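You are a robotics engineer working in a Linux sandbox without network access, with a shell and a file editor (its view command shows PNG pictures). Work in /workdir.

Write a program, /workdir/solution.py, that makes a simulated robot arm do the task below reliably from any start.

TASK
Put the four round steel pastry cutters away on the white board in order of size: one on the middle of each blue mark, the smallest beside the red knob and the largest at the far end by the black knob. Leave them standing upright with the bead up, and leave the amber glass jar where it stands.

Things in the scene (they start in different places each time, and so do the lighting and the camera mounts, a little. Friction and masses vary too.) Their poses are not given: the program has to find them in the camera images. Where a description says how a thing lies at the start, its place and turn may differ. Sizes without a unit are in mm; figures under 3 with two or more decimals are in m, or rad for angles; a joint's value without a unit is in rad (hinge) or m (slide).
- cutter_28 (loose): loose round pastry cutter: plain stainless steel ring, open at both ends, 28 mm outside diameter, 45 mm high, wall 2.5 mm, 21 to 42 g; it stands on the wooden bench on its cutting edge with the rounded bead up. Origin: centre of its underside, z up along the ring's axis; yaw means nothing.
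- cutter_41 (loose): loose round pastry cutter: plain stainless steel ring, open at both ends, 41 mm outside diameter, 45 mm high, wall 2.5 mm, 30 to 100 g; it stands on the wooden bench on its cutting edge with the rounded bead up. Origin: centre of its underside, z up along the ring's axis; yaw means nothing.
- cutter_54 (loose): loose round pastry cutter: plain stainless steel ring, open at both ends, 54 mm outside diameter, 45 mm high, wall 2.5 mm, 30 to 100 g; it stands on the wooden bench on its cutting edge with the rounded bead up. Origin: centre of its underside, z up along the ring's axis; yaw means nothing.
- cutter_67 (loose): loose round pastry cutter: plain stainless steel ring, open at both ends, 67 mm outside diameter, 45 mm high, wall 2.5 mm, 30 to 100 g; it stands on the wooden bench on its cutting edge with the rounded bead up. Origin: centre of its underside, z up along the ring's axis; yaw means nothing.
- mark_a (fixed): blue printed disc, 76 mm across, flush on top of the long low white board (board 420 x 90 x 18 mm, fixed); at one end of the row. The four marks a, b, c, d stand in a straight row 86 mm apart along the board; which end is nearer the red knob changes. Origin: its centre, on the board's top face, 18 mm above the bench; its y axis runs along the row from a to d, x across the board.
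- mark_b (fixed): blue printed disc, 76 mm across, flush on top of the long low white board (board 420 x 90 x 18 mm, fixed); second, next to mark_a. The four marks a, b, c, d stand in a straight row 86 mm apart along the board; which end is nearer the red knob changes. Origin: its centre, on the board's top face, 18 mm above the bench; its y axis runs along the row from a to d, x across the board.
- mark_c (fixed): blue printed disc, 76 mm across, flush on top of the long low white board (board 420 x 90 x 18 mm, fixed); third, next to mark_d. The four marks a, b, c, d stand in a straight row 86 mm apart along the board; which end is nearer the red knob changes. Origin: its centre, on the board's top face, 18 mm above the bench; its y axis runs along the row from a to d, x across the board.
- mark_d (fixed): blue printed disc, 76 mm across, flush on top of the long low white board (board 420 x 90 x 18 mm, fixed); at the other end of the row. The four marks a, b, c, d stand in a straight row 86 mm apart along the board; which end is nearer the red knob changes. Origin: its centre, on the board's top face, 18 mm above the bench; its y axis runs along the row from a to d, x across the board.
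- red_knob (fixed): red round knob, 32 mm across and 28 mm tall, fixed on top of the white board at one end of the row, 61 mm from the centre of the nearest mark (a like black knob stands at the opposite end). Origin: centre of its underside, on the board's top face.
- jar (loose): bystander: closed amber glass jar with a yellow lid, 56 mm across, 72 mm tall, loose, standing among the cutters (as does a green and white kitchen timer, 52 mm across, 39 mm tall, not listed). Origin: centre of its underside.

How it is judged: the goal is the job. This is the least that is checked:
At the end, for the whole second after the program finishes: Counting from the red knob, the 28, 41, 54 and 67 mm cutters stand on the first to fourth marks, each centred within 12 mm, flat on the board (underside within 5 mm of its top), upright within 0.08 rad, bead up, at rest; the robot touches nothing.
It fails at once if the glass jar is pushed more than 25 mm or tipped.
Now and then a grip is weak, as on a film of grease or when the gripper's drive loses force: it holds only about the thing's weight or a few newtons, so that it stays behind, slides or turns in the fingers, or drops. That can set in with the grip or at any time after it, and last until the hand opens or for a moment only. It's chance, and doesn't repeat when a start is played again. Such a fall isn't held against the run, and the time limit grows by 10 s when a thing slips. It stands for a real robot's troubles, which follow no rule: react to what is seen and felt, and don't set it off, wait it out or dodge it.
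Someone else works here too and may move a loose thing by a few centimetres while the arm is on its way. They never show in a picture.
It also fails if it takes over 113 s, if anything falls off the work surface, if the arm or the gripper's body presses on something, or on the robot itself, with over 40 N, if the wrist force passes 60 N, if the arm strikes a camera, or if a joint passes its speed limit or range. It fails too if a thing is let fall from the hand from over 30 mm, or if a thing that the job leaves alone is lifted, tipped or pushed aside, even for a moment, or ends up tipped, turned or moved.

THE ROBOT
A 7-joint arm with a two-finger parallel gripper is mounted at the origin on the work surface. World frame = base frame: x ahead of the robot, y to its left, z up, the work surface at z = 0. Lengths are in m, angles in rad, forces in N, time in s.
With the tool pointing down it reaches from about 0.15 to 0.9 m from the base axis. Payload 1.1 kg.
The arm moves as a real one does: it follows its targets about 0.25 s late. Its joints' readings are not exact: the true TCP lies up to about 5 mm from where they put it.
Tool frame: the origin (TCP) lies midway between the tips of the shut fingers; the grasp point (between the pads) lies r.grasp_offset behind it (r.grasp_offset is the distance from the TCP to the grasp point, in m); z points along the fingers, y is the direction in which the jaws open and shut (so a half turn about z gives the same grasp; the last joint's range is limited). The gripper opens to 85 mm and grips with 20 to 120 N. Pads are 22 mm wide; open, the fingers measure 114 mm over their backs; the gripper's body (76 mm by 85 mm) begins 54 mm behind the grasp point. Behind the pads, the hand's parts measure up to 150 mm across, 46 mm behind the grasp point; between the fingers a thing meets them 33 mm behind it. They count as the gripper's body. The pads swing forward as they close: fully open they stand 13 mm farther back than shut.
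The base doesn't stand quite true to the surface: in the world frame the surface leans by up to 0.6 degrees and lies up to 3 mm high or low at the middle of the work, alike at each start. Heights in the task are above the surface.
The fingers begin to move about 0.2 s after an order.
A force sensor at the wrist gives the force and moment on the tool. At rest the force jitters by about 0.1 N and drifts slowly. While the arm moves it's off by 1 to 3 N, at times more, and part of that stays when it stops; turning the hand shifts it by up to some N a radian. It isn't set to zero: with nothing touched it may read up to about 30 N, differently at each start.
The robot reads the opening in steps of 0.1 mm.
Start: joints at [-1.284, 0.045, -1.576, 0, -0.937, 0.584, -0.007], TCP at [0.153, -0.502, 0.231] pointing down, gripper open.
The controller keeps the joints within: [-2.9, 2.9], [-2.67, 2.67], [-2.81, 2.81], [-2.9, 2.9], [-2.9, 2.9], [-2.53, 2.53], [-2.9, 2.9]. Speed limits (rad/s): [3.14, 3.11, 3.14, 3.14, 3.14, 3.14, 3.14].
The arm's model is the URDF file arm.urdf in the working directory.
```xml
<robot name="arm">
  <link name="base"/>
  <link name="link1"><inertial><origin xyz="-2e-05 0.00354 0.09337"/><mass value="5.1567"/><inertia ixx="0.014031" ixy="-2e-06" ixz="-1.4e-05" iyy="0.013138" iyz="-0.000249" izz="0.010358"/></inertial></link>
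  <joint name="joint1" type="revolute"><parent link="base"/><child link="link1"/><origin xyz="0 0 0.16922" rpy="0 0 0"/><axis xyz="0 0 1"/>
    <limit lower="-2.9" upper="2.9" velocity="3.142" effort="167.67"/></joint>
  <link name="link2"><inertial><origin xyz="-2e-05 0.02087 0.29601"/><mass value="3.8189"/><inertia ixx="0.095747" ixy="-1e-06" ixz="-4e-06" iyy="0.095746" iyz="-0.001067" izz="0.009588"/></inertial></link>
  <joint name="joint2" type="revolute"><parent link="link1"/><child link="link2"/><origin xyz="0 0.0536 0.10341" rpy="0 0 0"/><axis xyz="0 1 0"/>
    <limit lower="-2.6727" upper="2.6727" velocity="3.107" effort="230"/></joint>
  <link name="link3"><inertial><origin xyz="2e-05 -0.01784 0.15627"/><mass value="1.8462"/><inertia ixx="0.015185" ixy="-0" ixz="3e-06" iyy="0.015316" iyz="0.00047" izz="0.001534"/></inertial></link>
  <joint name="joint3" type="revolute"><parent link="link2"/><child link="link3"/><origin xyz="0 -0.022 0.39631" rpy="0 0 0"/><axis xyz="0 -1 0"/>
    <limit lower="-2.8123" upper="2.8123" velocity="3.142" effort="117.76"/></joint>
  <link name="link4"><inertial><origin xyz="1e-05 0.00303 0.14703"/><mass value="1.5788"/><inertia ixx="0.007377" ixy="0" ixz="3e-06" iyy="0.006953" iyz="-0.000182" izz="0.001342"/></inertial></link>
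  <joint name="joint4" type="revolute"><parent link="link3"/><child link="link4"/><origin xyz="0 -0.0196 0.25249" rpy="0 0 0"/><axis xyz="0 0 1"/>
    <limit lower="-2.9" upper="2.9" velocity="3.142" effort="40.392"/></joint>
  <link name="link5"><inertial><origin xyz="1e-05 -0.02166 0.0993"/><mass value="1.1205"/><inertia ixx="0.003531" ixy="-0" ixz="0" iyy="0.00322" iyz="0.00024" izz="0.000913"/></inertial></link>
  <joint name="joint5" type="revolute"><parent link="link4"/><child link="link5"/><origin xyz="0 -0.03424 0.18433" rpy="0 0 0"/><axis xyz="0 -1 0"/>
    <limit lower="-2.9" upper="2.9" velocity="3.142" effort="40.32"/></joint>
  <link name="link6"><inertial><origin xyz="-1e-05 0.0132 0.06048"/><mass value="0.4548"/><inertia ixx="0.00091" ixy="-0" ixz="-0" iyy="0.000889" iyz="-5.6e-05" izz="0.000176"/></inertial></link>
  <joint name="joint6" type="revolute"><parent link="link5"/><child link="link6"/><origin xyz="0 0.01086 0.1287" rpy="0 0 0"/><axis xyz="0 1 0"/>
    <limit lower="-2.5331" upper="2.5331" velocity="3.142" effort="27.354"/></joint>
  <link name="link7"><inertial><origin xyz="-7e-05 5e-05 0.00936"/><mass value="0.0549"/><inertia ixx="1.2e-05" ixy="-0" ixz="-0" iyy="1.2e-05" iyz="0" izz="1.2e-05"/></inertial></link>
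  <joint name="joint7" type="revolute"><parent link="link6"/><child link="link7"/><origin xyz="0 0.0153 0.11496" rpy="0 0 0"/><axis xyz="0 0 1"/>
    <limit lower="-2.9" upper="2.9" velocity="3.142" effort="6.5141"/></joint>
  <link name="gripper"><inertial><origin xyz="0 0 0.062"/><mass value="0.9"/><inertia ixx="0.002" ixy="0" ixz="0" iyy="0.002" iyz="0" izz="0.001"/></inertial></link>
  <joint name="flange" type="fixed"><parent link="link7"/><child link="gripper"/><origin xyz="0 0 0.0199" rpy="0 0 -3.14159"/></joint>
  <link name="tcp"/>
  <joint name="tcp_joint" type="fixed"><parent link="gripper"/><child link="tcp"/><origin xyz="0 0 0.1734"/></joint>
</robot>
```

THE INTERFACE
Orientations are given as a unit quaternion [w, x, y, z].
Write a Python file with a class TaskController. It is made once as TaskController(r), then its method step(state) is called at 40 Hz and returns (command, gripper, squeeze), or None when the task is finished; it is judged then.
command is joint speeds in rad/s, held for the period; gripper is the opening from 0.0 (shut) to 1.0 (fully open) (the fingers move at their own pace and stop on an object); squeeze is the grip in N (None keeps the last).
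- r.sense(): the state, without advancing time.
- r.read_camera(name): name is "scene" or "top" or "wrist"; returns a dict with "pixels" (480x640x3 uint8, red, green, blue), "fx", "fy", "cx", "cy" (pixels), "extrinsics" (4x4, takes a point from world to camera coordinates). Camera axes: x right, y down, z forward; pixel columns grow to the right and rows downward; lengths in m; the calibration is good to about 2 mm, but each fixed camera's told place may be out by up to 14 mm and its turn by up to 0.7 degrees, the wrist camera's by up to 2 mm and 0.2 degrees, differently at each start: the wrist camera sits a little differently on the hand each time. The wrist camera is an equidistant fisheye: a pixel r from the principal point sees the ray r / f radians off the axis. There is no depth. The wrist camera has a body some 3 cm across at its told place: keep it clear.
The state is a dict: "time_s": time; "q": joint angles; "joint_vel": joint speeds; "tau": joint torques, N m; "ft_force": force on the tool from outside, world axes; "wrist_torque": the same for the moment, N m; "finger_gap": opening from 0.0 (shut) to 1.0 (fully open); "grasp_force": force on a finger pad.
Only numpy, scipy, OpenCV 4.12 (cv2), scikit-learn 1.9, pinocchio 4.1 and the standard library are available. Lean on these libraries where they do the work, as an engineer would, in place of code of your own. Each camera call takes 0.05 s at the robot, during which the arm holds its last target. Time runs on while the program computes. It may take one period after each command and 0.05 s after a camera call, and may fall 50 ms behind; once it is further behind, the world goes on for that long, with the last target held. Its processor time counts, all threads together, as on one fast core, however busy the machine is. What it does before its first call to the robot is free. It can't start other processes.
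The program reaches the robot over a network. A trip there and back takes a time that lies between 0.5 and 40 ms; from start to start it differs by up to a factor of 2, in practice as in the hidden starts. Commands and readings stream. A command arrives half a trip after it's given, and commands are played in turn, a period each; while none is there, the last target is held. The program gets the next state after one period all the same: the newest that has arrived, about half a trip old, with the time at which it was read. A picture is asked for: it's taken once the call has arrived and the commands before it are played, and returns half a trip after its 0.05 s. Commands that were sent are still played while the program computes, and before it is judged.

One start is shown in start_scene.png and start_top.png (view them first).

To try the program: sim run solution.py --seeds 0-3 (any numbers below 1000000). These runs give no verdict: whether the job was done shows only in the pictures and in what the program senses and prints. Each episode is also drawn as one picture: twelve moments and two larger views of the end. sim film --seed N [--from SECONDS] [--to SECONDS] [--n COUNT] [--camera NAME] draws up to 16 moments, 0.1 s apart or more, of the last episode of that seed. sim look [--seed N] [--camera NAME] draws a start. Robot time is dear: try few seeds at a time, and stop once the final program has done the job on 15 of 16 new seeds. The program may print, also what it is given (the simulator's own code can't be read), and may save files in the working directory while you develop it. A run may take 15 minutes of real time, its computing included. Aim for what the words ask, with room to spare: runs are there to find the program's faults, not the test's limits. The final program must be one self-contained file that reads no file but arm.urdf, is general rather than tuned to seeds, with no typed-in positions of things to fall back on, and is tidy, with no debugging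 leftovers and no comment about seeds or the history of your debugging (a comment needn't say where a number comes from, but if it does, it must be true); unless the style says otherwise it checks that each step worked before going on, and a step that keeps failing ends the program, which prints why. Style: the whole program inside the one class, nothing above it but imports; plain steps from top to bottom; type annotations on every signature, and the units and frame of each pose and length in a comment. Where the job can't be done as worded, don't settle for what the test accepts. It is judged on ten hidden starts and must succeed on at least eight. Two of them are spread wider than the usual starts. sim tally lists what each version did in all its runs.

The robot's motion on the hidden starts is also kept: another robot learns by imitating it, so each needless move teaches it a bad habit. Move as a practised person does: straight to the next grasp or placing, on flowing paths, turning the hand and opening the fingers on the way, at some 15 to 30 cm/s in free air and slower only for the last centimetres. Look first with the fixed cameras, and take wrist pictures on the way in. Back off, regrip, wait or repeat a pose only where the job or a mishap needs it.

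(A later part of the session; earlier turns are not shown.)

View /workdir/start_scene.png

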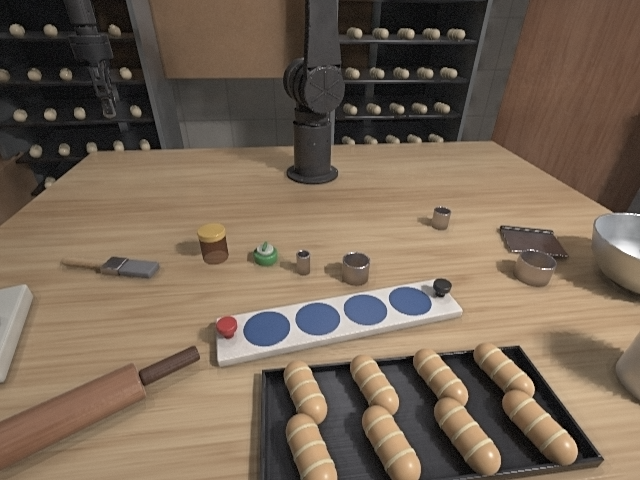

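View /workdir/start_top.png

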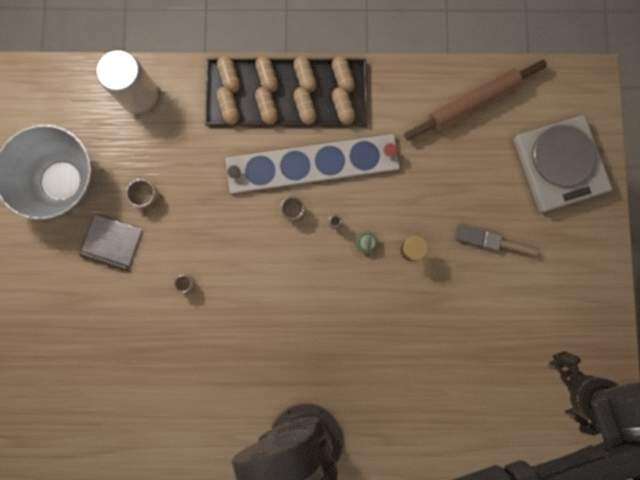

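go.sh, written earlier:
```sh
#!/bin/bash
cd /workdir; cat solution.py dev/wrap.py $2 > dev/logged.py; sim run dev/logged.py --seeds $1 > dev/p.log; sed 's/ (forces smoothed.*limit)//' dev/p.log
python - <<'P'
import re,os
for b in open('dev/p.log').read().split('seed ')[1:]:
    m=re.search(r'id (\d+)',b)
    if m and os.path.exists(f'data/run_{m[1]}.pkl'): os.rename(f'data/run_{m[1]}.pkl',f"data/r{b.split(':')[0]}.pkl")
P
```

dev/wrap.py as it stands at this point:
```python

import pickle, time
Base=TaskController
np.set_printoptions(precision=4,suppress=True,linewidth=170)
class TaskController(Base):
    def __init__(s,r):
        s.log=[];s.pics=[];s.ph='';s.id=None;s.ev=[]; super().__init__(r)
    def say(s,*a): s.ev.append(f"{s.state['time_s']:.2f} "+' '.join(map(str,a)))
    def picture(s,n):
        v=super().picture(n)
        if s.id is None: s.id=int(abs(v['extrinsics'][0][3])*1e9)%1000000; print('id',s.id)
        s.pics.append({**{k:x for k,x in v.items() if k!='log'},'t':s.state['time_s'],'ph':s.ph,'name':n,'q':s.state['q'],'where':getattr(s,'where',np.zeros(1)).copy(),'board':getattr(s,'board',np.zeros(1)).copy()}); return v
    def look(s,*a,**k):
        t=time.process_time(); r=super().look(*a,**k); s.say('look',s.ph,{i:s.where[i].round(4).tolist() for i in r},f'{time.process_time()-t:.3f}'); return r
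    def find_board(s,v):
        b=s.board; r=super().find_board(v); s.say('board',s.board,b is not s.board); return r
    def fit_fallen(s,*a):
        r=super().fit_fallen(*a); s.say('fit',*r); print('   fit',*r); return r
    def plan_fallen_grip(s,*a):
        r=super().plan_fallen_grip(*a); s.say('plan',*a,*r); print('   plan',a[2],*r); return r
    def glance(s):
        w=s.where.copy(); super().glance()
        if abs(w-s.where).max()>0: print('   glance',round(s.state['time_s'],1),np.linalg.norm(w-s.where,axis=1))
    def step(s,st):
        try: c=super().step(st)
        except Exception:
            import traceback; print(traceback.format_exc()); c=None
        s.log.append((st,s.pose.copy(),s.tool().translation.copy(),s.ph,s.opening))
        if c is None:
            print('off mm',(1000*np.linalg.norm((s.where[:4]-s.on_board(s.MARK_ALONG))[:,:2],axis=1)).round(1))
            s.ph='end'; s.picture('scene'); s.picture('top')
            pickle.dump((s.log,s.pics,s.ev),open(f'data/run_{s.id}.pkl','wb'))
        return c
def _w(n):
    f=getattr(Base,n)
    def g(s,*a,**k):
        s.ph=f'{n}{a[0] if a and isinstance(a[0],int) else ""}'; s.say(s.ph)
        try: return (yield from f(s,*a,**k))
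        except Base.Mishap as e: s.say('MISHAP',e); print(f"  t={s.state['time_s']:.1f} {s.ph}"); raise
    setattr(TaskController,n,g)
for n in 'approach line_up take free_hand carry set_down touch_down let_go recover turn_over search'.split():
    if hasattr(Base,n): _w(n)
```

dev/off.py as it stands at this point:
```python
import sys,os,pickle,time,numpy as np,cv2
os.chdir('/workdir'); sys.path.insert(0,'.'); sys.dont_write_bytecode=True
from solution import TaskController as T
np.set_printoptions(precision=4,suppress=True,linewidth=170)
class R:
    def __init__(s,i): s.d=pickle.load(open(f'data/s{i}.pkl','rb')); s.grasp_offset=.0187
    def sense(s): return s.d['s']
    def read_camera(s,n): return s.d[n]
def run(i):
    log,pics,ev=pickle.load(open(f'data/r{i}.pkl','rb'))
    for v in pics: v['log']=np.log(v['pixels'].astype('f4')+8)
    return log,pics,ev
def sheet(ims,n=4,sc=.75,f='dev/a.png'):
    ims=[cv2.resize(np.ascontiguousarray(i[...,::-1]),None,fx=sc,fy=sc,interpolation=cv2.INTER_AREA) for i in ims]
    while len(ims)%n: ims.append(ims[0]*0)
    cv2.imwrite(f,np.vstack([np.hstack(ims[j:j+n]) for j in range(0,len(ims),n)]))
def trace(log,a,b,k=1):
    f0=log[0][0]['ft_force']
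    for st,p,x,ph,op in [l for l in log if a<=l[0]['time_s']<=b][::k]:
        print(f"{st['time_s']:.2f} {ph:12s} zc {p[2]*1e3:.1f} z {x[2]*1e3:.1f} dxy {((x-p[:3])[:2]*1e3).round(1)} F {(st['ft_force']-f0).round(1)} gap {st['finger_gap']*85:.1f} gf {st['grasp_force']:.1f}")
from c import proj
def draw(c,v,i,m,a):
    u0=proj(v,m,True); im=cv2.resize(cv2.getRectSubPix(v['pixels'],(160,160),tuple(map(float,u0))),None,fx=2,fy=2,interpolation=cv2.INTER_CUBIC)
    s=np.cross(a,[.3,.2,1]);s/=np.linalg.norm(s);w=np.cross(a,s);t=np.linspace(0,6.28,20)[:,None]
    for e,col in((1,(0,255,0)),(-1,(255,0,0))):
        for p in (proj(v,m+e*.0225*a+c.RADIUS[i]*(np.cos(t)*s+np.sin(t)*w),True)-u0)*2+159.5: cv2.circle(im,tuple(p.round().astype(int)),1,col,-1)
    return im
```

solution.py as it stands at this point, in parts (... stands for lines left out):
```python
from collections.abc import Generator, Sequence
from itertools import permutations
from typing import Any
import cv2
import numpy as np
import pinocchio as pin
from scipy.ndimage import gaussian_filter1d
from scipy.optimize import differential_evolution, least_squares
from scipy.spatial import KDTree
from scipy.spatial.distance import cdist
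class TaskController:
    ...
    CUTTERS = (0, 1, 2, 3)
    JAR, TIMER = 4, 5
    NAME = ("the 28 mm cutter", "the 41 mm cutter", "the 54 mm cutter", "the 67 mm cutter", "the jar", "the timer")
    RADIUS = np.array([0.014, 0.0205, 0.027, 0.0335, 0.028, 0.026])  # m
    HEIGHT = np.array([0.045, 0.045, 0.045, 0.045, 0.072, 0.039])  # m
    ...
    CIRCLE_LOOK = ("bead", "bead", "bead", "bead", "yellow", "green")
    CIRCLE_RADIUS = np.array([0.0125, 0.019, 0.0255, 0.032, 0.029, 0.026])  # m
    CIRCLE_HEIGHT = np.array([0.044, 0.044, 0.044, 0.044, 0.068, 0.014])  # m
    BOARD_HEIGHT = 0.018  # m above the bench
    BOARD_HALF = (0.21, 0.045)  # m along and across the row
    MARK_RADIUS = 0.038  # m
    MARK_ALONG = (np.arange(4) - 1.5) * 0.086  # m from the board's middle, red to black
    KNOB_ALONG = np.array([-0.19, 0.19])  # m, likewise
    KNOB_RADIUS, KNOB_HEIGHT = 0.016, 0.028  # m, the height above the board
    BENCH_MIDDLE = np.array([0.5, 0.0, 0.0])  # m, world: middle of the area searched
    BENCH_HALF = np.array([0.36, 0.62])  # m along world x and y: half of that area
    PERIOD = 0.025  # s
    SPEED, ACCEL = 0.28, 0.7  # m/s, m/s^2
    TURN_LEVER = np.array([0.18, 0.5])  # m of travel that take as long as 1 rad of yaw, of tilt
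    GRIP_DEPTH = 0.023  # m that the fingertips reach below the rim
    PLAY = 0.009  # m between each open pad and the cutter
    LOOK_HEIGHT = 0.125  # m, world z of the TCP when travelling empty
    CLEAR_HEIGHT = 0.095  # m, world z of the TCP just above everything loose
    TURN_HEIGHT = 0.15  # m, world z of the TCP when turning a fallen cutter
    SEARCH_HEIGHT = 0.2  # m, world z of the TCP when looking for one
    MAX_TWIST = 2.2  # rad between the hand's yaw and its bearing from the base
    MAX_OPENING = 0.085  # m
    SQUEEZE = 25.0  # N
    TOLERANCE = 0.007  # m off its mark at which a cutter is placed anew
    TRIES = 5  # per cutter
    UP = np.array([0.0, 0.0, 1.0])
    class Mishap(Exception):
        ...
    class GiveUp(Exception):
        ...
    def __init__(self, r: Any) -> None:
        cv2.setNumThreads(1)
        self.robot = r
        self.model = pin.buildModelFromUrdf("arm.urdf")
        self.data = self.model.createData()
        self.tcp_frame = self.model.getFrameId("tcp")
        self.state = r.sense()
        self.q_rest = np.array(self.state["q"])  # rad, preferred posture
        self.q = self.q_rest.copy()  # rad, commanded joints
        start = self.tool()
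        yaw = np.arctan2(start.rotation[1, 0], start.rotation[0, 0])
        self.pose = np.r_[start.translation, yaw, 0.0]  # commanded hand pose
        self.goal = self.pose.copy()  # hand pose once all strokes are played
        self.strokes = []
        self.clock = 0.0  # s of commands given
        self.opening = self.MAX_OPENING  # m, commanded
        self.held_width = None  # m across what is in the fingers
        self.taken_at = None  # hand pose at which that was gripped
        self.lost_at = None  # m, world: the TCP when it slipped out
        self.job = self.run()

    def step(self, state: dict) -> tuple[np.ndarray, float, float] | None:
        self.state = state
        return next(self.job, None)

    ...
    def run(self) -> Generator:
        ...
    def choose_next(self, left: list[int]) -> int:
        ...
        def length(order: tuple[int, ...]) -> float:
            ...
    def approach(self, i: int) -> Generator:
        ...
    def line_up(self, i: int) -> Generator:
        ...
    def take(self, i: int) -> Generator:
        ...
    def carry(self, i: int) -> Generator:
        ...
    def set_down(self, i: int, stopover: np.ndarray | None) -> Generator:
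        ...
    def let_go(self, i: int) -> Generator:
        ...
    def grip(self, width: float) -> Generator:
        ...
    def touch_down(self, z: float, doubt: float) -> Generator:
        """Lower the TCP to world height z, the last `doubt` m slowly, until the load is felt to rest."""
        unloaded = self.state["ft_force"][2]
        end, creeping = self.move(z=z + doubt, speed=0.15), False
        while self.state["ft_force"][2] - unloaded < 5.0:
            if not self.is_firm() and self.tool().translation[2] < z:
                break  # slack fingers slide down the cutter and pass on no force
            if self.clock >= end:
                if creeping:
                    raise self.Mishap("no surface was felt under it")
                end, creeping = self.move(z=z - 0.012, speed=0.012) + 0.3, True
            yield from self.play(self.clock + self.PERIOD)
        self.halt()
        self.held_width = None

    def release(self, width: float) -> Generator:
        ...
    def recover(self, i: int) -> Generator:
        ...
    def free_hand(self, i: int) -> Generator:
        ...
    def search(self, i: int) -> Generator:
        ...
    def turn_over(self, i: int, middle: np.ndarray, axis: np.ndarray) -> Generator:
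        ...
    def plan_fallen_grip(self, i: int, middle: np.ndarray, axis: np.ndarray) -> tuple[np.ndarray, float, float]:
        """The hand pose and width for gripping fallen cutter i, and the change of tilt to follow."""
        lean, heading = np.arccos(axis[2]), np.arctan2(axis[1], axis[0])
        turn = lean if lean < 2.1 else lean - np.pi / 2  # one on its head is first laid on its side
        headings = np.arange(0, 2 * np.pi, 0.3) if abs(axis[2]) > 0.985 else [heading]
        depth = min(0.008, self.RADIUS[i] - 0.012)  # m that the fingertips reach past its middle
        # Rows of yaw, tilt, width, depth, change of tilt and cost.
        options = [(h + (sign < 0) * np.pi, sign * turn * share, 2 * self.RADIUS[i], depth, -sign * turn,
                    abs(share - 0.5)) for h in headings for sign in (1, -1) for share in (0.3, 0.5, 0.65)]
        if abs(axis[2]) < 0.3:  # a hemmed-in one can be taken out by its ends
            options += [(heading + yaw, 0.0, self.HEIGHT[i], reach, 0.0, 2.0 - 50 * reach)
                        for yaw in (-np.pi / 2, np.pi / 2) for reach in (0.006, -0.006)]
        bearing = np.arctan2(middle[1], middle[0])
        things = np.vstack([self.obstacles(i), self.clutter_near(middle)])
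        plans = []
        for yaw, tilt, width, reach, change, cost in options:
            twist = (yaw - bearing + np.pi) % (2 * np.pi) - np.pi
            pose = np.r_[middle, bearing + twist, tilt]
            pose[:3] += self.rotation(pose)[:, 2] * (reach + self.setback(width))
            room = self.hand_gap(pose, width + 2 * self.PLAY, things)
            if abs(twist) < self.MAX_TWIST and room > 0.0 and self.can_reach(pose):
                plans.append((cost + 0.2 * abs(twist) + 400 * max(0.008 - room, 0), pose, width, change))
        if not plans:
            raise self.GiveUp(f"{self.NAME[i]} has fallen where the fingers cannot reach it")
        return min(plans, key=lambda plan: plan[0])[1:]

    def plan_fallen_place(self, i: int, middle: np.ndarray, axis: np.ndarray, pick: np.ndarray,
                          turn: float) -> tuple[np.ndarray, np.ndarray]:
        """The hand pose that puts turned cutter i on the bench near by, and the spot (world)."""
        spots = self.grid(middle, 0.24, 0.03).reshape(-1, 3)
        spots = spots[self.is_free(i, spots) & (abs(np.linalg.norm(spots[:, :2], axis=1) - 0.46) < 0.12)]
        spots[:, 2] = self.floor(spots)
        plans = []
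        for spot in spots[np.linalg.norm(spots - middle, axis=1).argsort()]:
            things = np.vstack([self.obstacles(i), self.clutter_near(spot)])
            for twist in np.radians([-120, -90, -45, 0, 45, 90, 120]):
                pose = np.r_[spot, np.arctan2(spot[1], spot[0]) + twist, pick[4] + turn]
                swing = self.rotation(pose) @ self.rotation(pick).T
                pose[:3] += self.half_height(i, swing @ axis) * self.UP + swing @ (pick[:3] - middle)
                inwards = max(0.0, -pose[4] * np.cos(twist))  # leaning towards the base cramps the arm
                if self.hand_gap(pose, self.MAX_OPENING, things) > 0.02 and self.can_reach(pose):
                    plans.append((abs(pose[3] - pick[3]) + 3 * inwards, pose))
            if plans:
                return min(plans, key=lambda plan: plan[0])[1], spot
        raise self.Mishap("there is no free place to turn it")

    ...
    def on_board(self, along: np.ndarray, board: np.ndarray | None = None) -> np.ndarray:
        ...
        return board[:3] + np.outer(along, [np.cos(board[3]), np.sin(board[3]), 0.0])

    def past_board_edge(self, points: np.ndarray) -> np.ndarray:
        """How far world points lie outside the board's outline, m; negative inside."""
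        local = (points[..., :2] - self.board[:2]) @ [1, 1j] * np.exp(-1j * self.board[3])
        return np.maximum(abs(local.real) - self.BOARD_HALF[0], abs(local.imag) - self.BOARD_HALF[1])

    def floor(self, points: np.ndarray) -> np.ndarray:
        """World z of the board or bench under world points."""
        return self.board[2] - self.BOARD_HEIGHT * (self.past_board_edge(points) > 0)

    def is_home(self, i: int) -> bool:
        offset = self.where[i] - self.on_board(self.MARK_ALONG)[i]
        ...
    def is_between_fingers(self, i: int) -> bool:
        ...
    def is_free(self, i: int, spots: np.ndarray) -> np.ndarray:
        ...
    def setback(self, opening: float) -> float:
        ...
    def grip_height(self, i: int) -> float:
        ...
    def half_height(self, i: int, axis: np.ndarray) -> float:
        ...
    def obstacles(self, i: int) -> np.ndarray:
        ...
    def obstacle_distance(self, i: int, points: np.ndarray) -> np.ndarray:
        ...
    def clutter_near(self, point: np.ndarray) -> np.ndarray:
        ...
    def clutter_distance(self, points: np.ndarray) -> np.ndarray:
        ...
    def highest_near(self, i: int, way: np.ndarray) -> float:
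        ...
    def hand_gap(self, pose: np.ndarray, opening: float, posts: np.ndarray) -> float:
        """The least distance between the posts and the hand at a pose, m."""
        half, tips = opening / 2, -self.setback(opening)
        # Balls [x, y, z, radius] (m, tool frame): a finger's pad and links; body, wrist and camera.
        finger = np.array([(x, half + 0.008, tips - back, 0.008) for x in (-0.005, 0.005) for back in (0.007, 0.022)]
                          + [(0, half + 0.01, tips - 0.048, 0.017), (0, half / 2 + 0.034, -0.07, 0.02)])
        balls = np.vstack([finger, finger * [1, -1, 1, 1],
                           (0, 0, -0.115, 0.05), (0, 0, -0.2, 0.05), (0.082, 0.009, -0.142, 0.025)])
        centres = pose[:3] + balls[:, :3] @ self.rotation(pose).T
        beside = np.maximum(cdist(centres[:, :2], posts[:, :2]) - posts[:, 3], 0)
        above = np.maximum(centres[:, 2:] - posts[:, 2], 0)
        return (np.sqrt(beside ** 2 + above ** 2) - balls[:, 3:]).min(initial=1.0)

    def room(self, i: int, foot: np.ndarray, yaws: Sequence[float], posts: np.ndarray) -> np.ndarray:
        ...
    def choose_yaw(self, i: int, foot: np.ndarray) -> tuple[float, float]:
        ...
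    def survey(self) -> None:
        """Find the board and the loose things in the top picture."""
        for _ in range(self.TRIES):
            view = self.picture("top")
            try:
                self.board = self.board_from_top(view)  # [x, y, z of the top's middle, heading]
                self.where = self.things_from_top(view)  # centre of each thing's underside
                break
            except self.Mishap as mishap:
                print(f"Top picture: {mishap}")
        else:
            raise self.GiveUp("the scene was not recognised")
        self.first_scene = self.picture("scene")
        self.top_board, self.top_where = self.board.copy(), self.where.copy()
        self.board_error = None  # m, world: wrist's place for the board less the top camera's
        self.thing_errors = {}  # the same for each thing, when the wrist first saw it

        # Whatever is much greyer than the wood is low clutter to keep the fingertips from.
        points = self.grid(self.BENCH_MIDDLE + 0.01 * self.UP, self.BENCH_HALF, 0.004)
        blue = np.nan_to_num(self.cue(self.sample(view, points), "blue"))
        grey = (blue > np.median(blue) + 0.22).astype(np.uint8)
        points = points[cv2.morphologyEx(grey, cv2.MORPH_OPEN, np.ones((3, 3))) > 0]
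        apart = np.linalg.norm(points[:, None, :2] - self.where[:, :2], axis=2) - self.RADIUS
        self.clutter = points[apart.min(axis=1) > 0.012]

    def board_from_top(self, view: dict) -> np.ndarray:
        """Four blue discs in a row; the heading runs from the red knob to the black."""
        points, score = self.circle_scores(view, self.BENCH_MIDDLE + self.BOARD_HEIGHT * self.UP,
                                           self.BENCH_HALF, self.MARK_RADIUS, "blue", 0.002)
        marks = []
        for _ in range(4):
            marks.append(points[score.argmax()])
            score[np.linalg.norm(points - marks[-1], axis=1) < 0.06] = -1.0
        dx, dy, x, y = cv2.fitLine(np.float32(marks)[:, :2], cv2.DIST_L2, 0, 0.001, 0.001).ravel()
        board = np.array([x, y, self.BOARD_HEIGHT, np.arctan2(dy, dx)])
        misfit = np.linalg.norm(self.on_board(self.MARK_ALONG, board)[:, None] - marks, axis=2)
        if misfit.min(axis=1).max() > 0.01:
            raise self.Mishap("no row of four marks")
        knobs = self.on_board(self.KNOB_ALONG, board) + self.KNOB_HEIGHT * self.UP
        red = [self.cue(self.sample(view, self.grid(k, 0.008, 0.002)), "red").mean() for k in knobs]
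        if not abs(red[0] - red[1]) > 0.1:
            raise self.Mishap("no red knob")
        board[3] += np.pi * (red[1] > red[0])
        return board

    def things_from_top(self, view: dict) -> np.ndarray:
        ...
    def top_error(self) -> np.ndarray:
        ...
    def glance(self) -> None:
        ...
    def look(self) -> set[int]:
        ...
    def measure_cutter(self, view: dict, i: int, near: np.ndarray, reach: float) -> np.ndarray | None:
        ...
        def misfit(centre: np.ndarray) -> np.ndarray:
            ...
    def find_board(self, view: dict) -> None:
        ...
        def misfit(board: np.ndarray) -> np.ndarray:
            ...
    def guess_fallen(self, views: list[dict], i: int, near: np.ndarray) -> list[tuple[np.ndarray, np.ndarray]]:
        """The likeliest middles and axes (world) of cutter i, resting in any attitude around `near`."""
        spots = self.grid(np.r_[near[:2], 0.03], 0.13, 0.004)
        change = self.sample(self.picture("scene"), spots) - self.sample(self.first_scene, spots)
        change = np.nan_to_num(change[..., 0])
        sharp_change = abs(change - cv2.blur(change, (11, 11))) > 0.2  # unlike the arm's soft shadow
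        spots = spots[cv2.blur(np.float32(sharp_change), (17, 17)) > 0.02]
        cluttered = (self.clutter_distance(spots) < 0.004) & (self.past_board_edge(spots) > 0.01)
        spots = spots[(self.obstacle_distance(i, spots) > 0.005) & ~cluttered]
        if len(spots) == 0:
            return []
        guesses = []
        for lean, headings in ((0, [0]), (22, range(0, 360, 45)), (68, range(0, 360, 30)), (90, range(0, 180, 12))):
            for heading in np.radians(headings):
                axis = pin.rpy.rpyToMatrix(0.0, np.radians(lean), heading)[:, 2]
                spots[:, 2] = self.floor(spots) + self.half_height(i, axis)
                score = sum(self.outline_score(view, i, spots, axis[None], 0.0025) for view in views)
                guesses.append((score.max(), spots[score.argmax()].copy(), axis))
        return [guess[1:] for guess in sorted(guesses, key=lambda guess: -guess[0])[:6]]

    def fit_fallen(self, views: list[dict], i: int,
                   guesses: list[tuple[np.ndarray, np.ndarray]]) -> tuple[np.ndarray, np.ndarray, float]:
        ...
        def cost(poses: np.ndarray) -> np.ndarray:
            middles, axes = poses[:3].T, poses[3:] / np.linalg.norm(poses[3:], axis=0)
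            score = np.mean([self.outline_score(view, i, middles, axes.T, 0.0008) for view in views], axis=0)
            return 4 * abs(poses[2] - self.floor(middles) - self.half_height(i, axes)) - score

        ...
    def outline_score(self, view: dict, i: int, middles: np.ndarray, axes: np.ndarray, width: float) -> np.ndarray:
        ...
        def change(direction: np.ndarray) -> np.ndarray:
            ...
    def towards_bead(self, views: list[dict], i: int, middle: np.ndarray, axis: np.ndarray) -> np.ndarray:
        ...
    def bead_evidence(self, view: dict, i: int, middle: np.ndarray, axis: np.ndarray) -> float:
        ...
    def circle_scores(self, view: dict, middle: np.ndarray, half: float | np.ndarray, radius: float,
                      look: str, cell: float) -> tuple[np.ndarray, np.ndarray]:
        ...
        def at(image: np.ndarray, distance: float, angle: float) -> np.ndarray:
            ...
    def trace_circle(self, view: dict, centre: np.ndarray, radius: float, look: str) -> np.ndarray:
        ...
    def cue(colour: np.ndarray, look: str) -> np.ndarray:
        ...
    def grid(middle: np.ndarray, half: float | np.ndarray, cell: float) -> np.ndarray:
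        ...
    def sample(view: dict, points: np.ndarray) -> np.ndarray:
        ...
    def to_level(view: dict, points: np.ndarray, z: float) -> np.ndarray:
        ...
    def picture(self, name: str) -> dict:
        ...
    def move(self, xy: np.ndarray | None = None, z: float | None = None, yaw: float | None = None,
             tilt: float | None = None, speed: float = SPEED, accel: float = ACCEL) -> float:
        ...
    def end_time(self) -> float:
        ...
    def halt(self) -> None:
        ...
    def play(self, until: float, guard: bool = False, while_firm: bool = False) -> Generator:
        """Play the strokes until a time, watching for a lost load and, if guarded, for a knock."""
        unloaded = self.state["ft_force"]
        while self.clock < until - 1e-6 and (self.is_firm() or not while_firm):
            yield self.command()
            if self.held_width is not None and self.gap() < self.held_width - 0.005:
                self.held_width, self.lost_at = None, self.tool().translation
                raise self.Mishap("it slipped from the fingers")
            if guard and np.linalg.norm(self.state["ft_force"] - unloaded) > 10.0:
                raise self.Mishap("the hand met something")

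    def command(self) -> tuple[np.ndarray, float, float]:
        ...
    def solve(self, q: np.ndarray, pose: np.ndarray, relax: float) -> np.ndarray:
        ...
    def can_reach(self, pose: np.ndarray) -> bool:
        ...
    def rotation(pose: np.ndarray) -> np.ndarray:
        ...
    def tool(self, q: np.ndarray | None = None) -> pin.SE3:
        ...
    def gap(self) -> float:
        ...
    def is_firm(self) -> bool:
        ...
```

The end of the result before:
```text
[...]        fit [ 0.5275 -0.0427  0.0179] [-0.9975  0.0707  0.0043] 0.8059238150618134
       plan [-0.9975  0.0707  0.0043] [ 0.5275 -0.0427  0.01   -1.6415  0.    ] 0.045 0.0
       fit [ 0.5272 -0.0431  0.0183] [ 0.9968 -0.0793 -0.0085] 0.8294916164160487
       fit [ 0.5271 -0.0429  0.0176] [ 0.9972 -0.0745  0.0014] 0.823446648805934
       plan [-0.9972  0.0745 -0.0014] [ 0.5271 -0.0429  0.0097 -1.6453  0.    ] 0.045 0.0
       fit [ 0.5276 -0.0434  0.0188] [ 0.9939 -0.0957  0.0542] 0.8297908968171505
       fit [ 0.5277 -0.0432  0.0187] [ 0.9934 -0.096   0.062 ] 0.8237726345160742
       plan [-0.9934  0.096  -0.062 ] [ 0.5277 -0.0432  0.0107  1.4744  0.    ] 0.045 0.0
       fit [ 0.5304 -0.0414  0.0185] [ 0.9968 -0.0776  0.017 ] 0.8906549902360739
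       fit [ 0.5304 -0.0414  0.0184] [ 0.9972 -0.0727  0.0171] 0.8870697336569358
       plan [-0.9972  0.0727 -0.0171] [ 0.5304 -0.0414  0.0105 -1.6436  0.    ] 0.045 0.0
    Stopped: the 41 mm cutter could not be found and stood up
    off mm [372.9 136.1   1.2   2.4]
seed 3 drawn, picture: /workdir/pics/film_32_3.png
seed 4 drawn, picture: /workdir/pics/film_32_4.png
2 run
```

```bash
cd /workdir; sim film --seed 3 --from 40 --to 100 --n 16 --camera wrist; ls -t pics | head -3; cp pics/$(ls -t pics | head -1) dev/b.png
```

View /workdir/pics/film_32_3.png

View /workdir/dev/b.png

```text
picture: /workdir/pics/part_0_3.png
part_0_3.png
film_32_4.png
film_32_3.png
```

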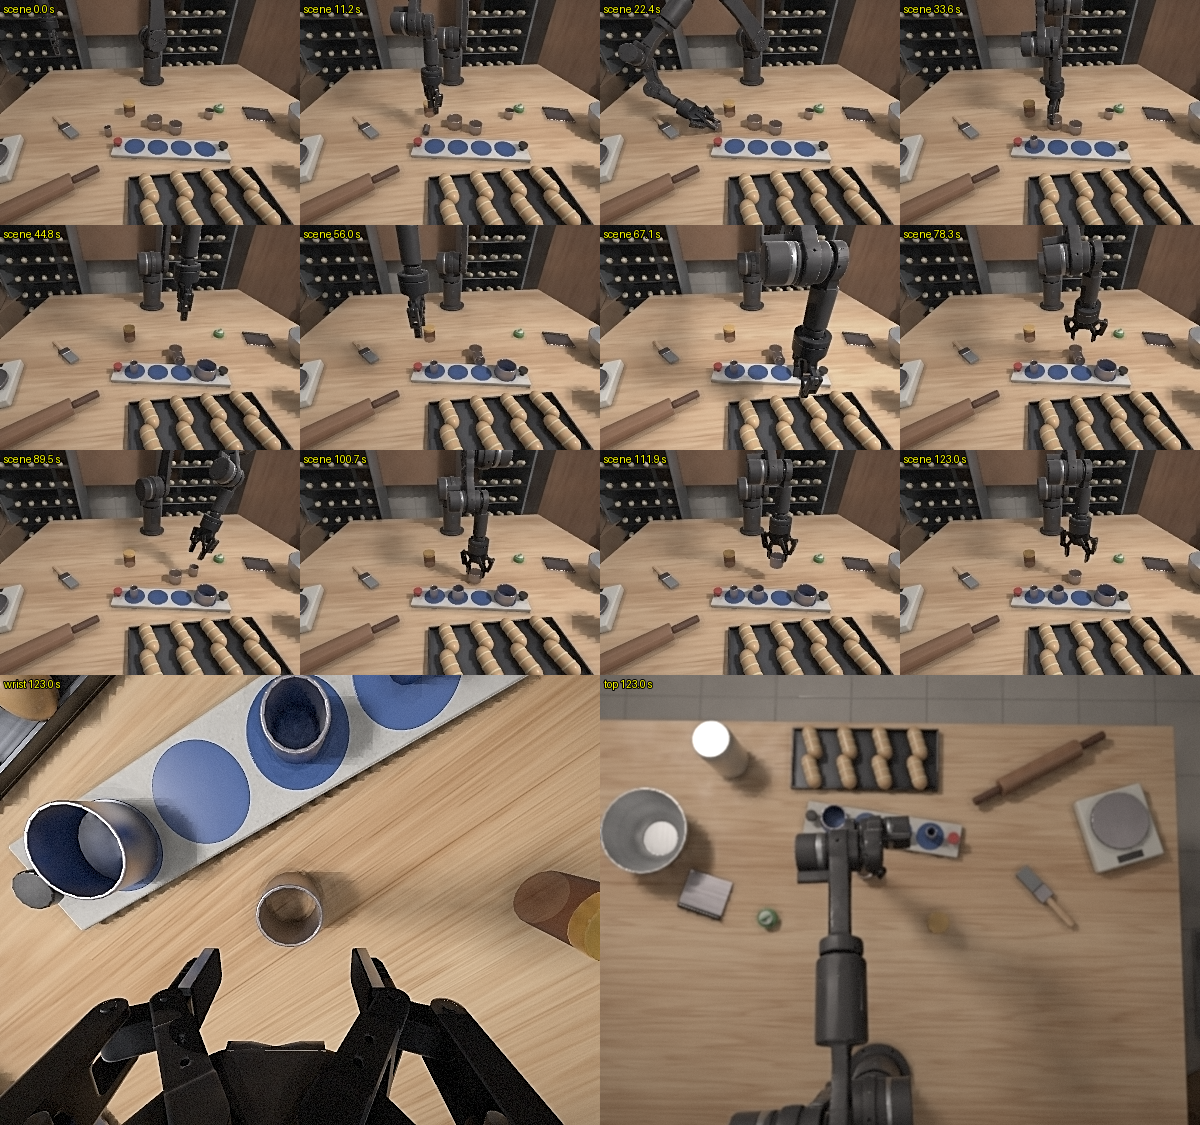

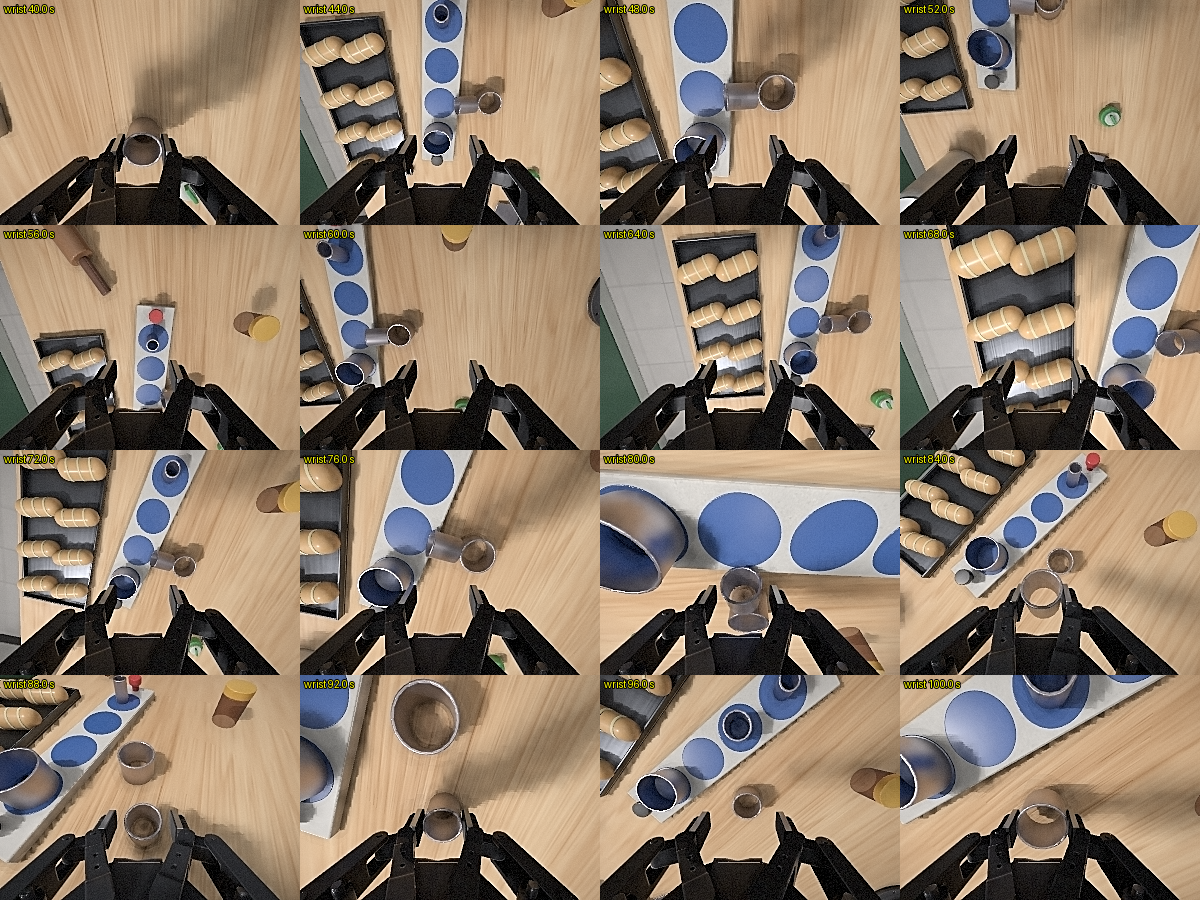

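```bash
cd /workdir; python - <<'E'
s=open('solution.py').read()
def rep(a,b):
    global s
    assert s.count(a)==1,(a,s.count(a)); s=s.replace(a,b)
rep('''        unloaded = self.state["ft_force"]
''','')
rep('''            if guard and np.linalg.norm(self.state["ft_force"] - unloaded) > 10.0:''','''            push = self.forces[-1] - self.forces[0]
            if guard and np.linalg.norm([push[0], push[1], max(push[2], 0.0)]) > 10.0:''')
rep('''        self.state = state
''','''        self.state = state
        self.forces.append(np.array(state["ft_force"]))
''')
rep('''        self.strokes = []
''','''        self.strokes = []  # per stroke, the changes of hand pose still to make, one per period
        self.forces = deque(maxlen=12)  # N, world: the latest wrist readings
''')
s="from collections import deque\n"+s
a=s.index("\n        # Whatever is much greyer"); b=s.index("    def board_from_top")
s=s[:a]+'''        self.clutter = self.clutter_from_top(view)

    def clutter_from_top(self, view: dict) -> np.ndarray:
        """Points (top camera's world) covered by the board or by anything else greyer or darker than wood."""
        points = self.grid(self.BENCH_MIDDLE + 0.01 * self.UP, self.BENCH_HALF + 0.06, 0.004)
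        colour = self.sample(view, points) - view["wood"]
        odd = (self.cue(colour, "blue") > 0.22) | (colour[..., 0] < -1.0)
        flat = points.reshape(-1, 3)
        known = ((cdist(flat[:, :2], self.where[:, :2]) - self.RADIUS).min(axis=1) < 0.012).reshape(odd.shape)
        outside = self.past_board_edge(points)
        mask = cv2.morphologyEx(np.uint8(odd & ~known & (outside > 0.006)), cv2.MORPH_OPEN, np.ones((3, 3)))
        for outline in cv2.findContours(mask, cv2.RETR_EXTERNAL, cv2.CHAIN_APPROX_SIMPLE)[0]:
            cv2.fillConvexPoly(mask, cv2.convexHull(outline), 1)
        return points[((mask > 0) & ~known) | (outside < 0)]

'''+s[b:]
rep('''        cluttered = (self.clutter_distance(spots) < 0.004) & (self.past_board_edge(spots) > 0.01)''','''        cluttered = (self.clutter_distance(spots) < 0.008) & (self.past_board_edge(spots) > 0.015)''')
rep('''                spots[:, 2] = self.floor(spots) + self.half_height(i, axis)''','''                spots[:, 2] = (self.bench() if lean % 90 else self.floor(spots)) + self.half_height(i, axis)''')
rep('''            return 4 * abs(poses[2] - self.floor(middles) - self.half_height(i, axes)) - score''','''            lowest = poses[2] - self.half_height(i, axes)
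            return 4 * np.minimum(abs(lowest - self.floor(middles)), abs(lowest - self.bench())) - score''')
rep('''    def floor(self''','''    def bench(self) -> float:
        """World z of the bench."""
        return self.board[2] - self.BOARD_HEIGHT

    def floor(self''')
rep("return self.board[2] - self.BOARD_HEIGHT * (self.past_board_edge(points) > 0)","return self.bench() + self.BOARD_HEIGHT * (self.past_board_edge(points) < 0)")
rep('''        return (np.sqrt(beside ** 2 + above ** 2) - balls[:, 3:]).min(initial=1.0)''','''        over_bench = (centres[-3:, 2] - balls[-3:, 3]).min() - self.bench()
        return (np.sqrt(beside ** 2 + above ** 2) - balls[:, 3:]).min(initial=over_bench)''')
rep('''"""The least distance between the posts and the hand at a pose, m."""''','''"""The least distance from the hand at a pose to the posts, or from its body to the bench, m."""''')
rep('''            for twist in np.radians([-120, -90, -45, 0, 45, 90, 120]):''','''            for twist in twists:''')
rep('''        plans = []
        for spot in''','''        # One held by its ends is laid across the arm's reach, where the hand leans best.
        twists = np.radians([-120, -90, -45, 0, 45, 90, 120] if turn else [0])
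        plans = []
        for spot in''')
rep('''        spots = self.grid(middle, 0.24, 0.03).reshape(-1, 3)
        spots = spots[self.is_free(i, spots) & (abs(np.linalg.norm(spots[:, :2], axis=1) - 0.46) < 0.12)]''','''        spots = self.grid(middle, 0.36, 0.03).reshape(-1, 3)
        handy = abs(np.linalg.norm(spots[:, :2], axis=1) - 0.46) < 0.12
        spots = spots[handy & self.is_free(i, spots) & (self.obstacle_distance(i, spots) > 0.1)]''')
open('solution.py','w').write(s)
E
cat dev/drop2.py > dev/drop3.py; cat >> dev/drop3.py <<'E'
    WHICH=(1,)
    def towards_bead(s,*a):
        r=super().towards_bead(*a); return -r if abs(r[2])<.5 and not hasattr(s,'flipped') else r
    def plan_fallen_place(s,*a):
        if a[-1]: s.flipped=1
        return super().plan_fallen_place(*a)
E
sed -i "s/        if c is None:/        if st['time_s']>112: c=None; print('WRAPPER TIME')\n        if c is None:/" dev/wrap.py
dev/go.sh 4 dev/drop3.py; cd dev; python - <<'E'
from off import *
log,pics,ev=run(4); print('\n'.join(e[:110] for e in ev if 'board' not in e)[-3500:]); sheet([p['pixels'] for p in pics if p['name']=='wrist' and p['t']>18][:20],5,.62)
E
```

View /workdir/dev/a.png

```text
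seed 4: ran (54.58 s, 2.21 s of it while the program computed)
  peaks: {'wrist_N': 19.63, 'joint_speed': 0.47}
  printed:
    id 261493
      forced drop 1 18.5
    The grip on the 41 mm cutter went slack.
      t=18.9 touch_down
      t=18.9 touch_down
    Mishap with the 41 mm cutter: it slipped from the fingers
       fit [ 0.5569 -0.0113  0.0162] [ 0.9476  0.3193 -0.0024] 0.8131500090212871
       fit [ 0.5573 -0.0114  0.0169] [0.9495 0.3137 0.0015] 0.7847302695151182
       plan [0.9495 0.3137 0.0015] [ 0.5532 -0.0127  0.0084  0.319   0.4708] 0.041 -1.569278888806442
    All four cutters stand on their marks.
    off mm [1.4 2.  2.6 0.7]
seed 4 drawn, picture: /workdir/pics/film_33_4.png
1 run
Traceback (most recent call last):
  File "<stdin>", line 1, in <module>
  File "/workdir/dev/off.py", line 21, in <module>
    from c import proj
ModuleNotFoundError: No module named 'c'
```

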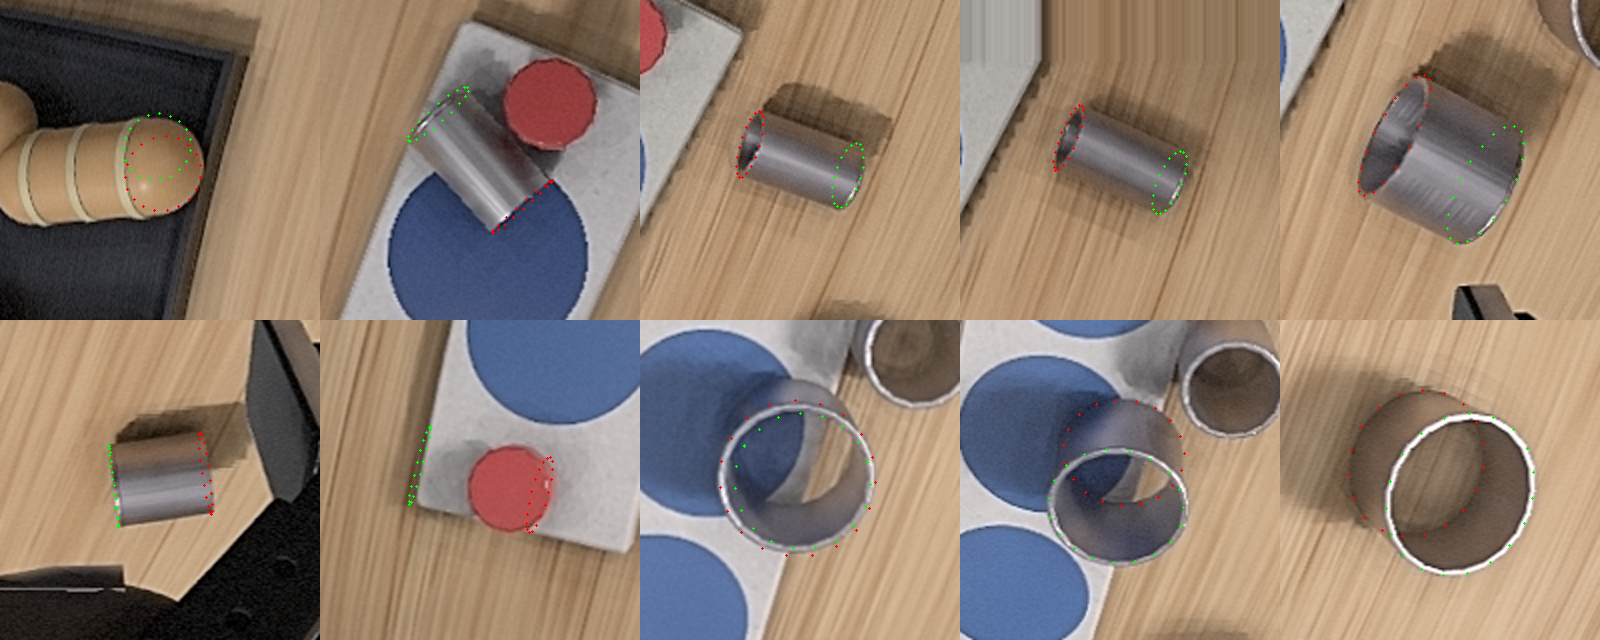

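```bash
cd /workdir/dev; sed -i "s#^os.chdir('/workdir');#sys.path.insert(0,'/workdir/dev'); os.chdir('/workdir');#" off.py; cp ../data/r4.pkl ../data/r904.pkl; python - <<'E'
from off import *
log,pics,ev=run(4); c=T(R(4)); o=[]
W=[p for p in pics if p['name']=='wrist']
for p,n in zip(W,W[1:]+[pics[-1]]):
    w=n['where'][1]
    if p['ph']=='set_down1': w=c.tool(p['q']).act(np.array([0,0,.02]))
    f=c.measure_cutter(p,1,w,.05)
    if f is not None:
        im=cv2.resize(cv2.getRectSubPix(p['pixels'],(130,130),tuple(map(float,proj(p,f+[0,0,.044],True)))),None,fx=3,fy=3,interpolation=cv2.INTER_CUBIC)
        cv2.putText(im,f"{p['t']:.0f} {p['ph']} z{f[2]*1e3:.1f}",(5,20),0,.7,(255,255,0),2); o.append(im)
sheet(o,5,1)
E
```

View /workdir/dev/a.png

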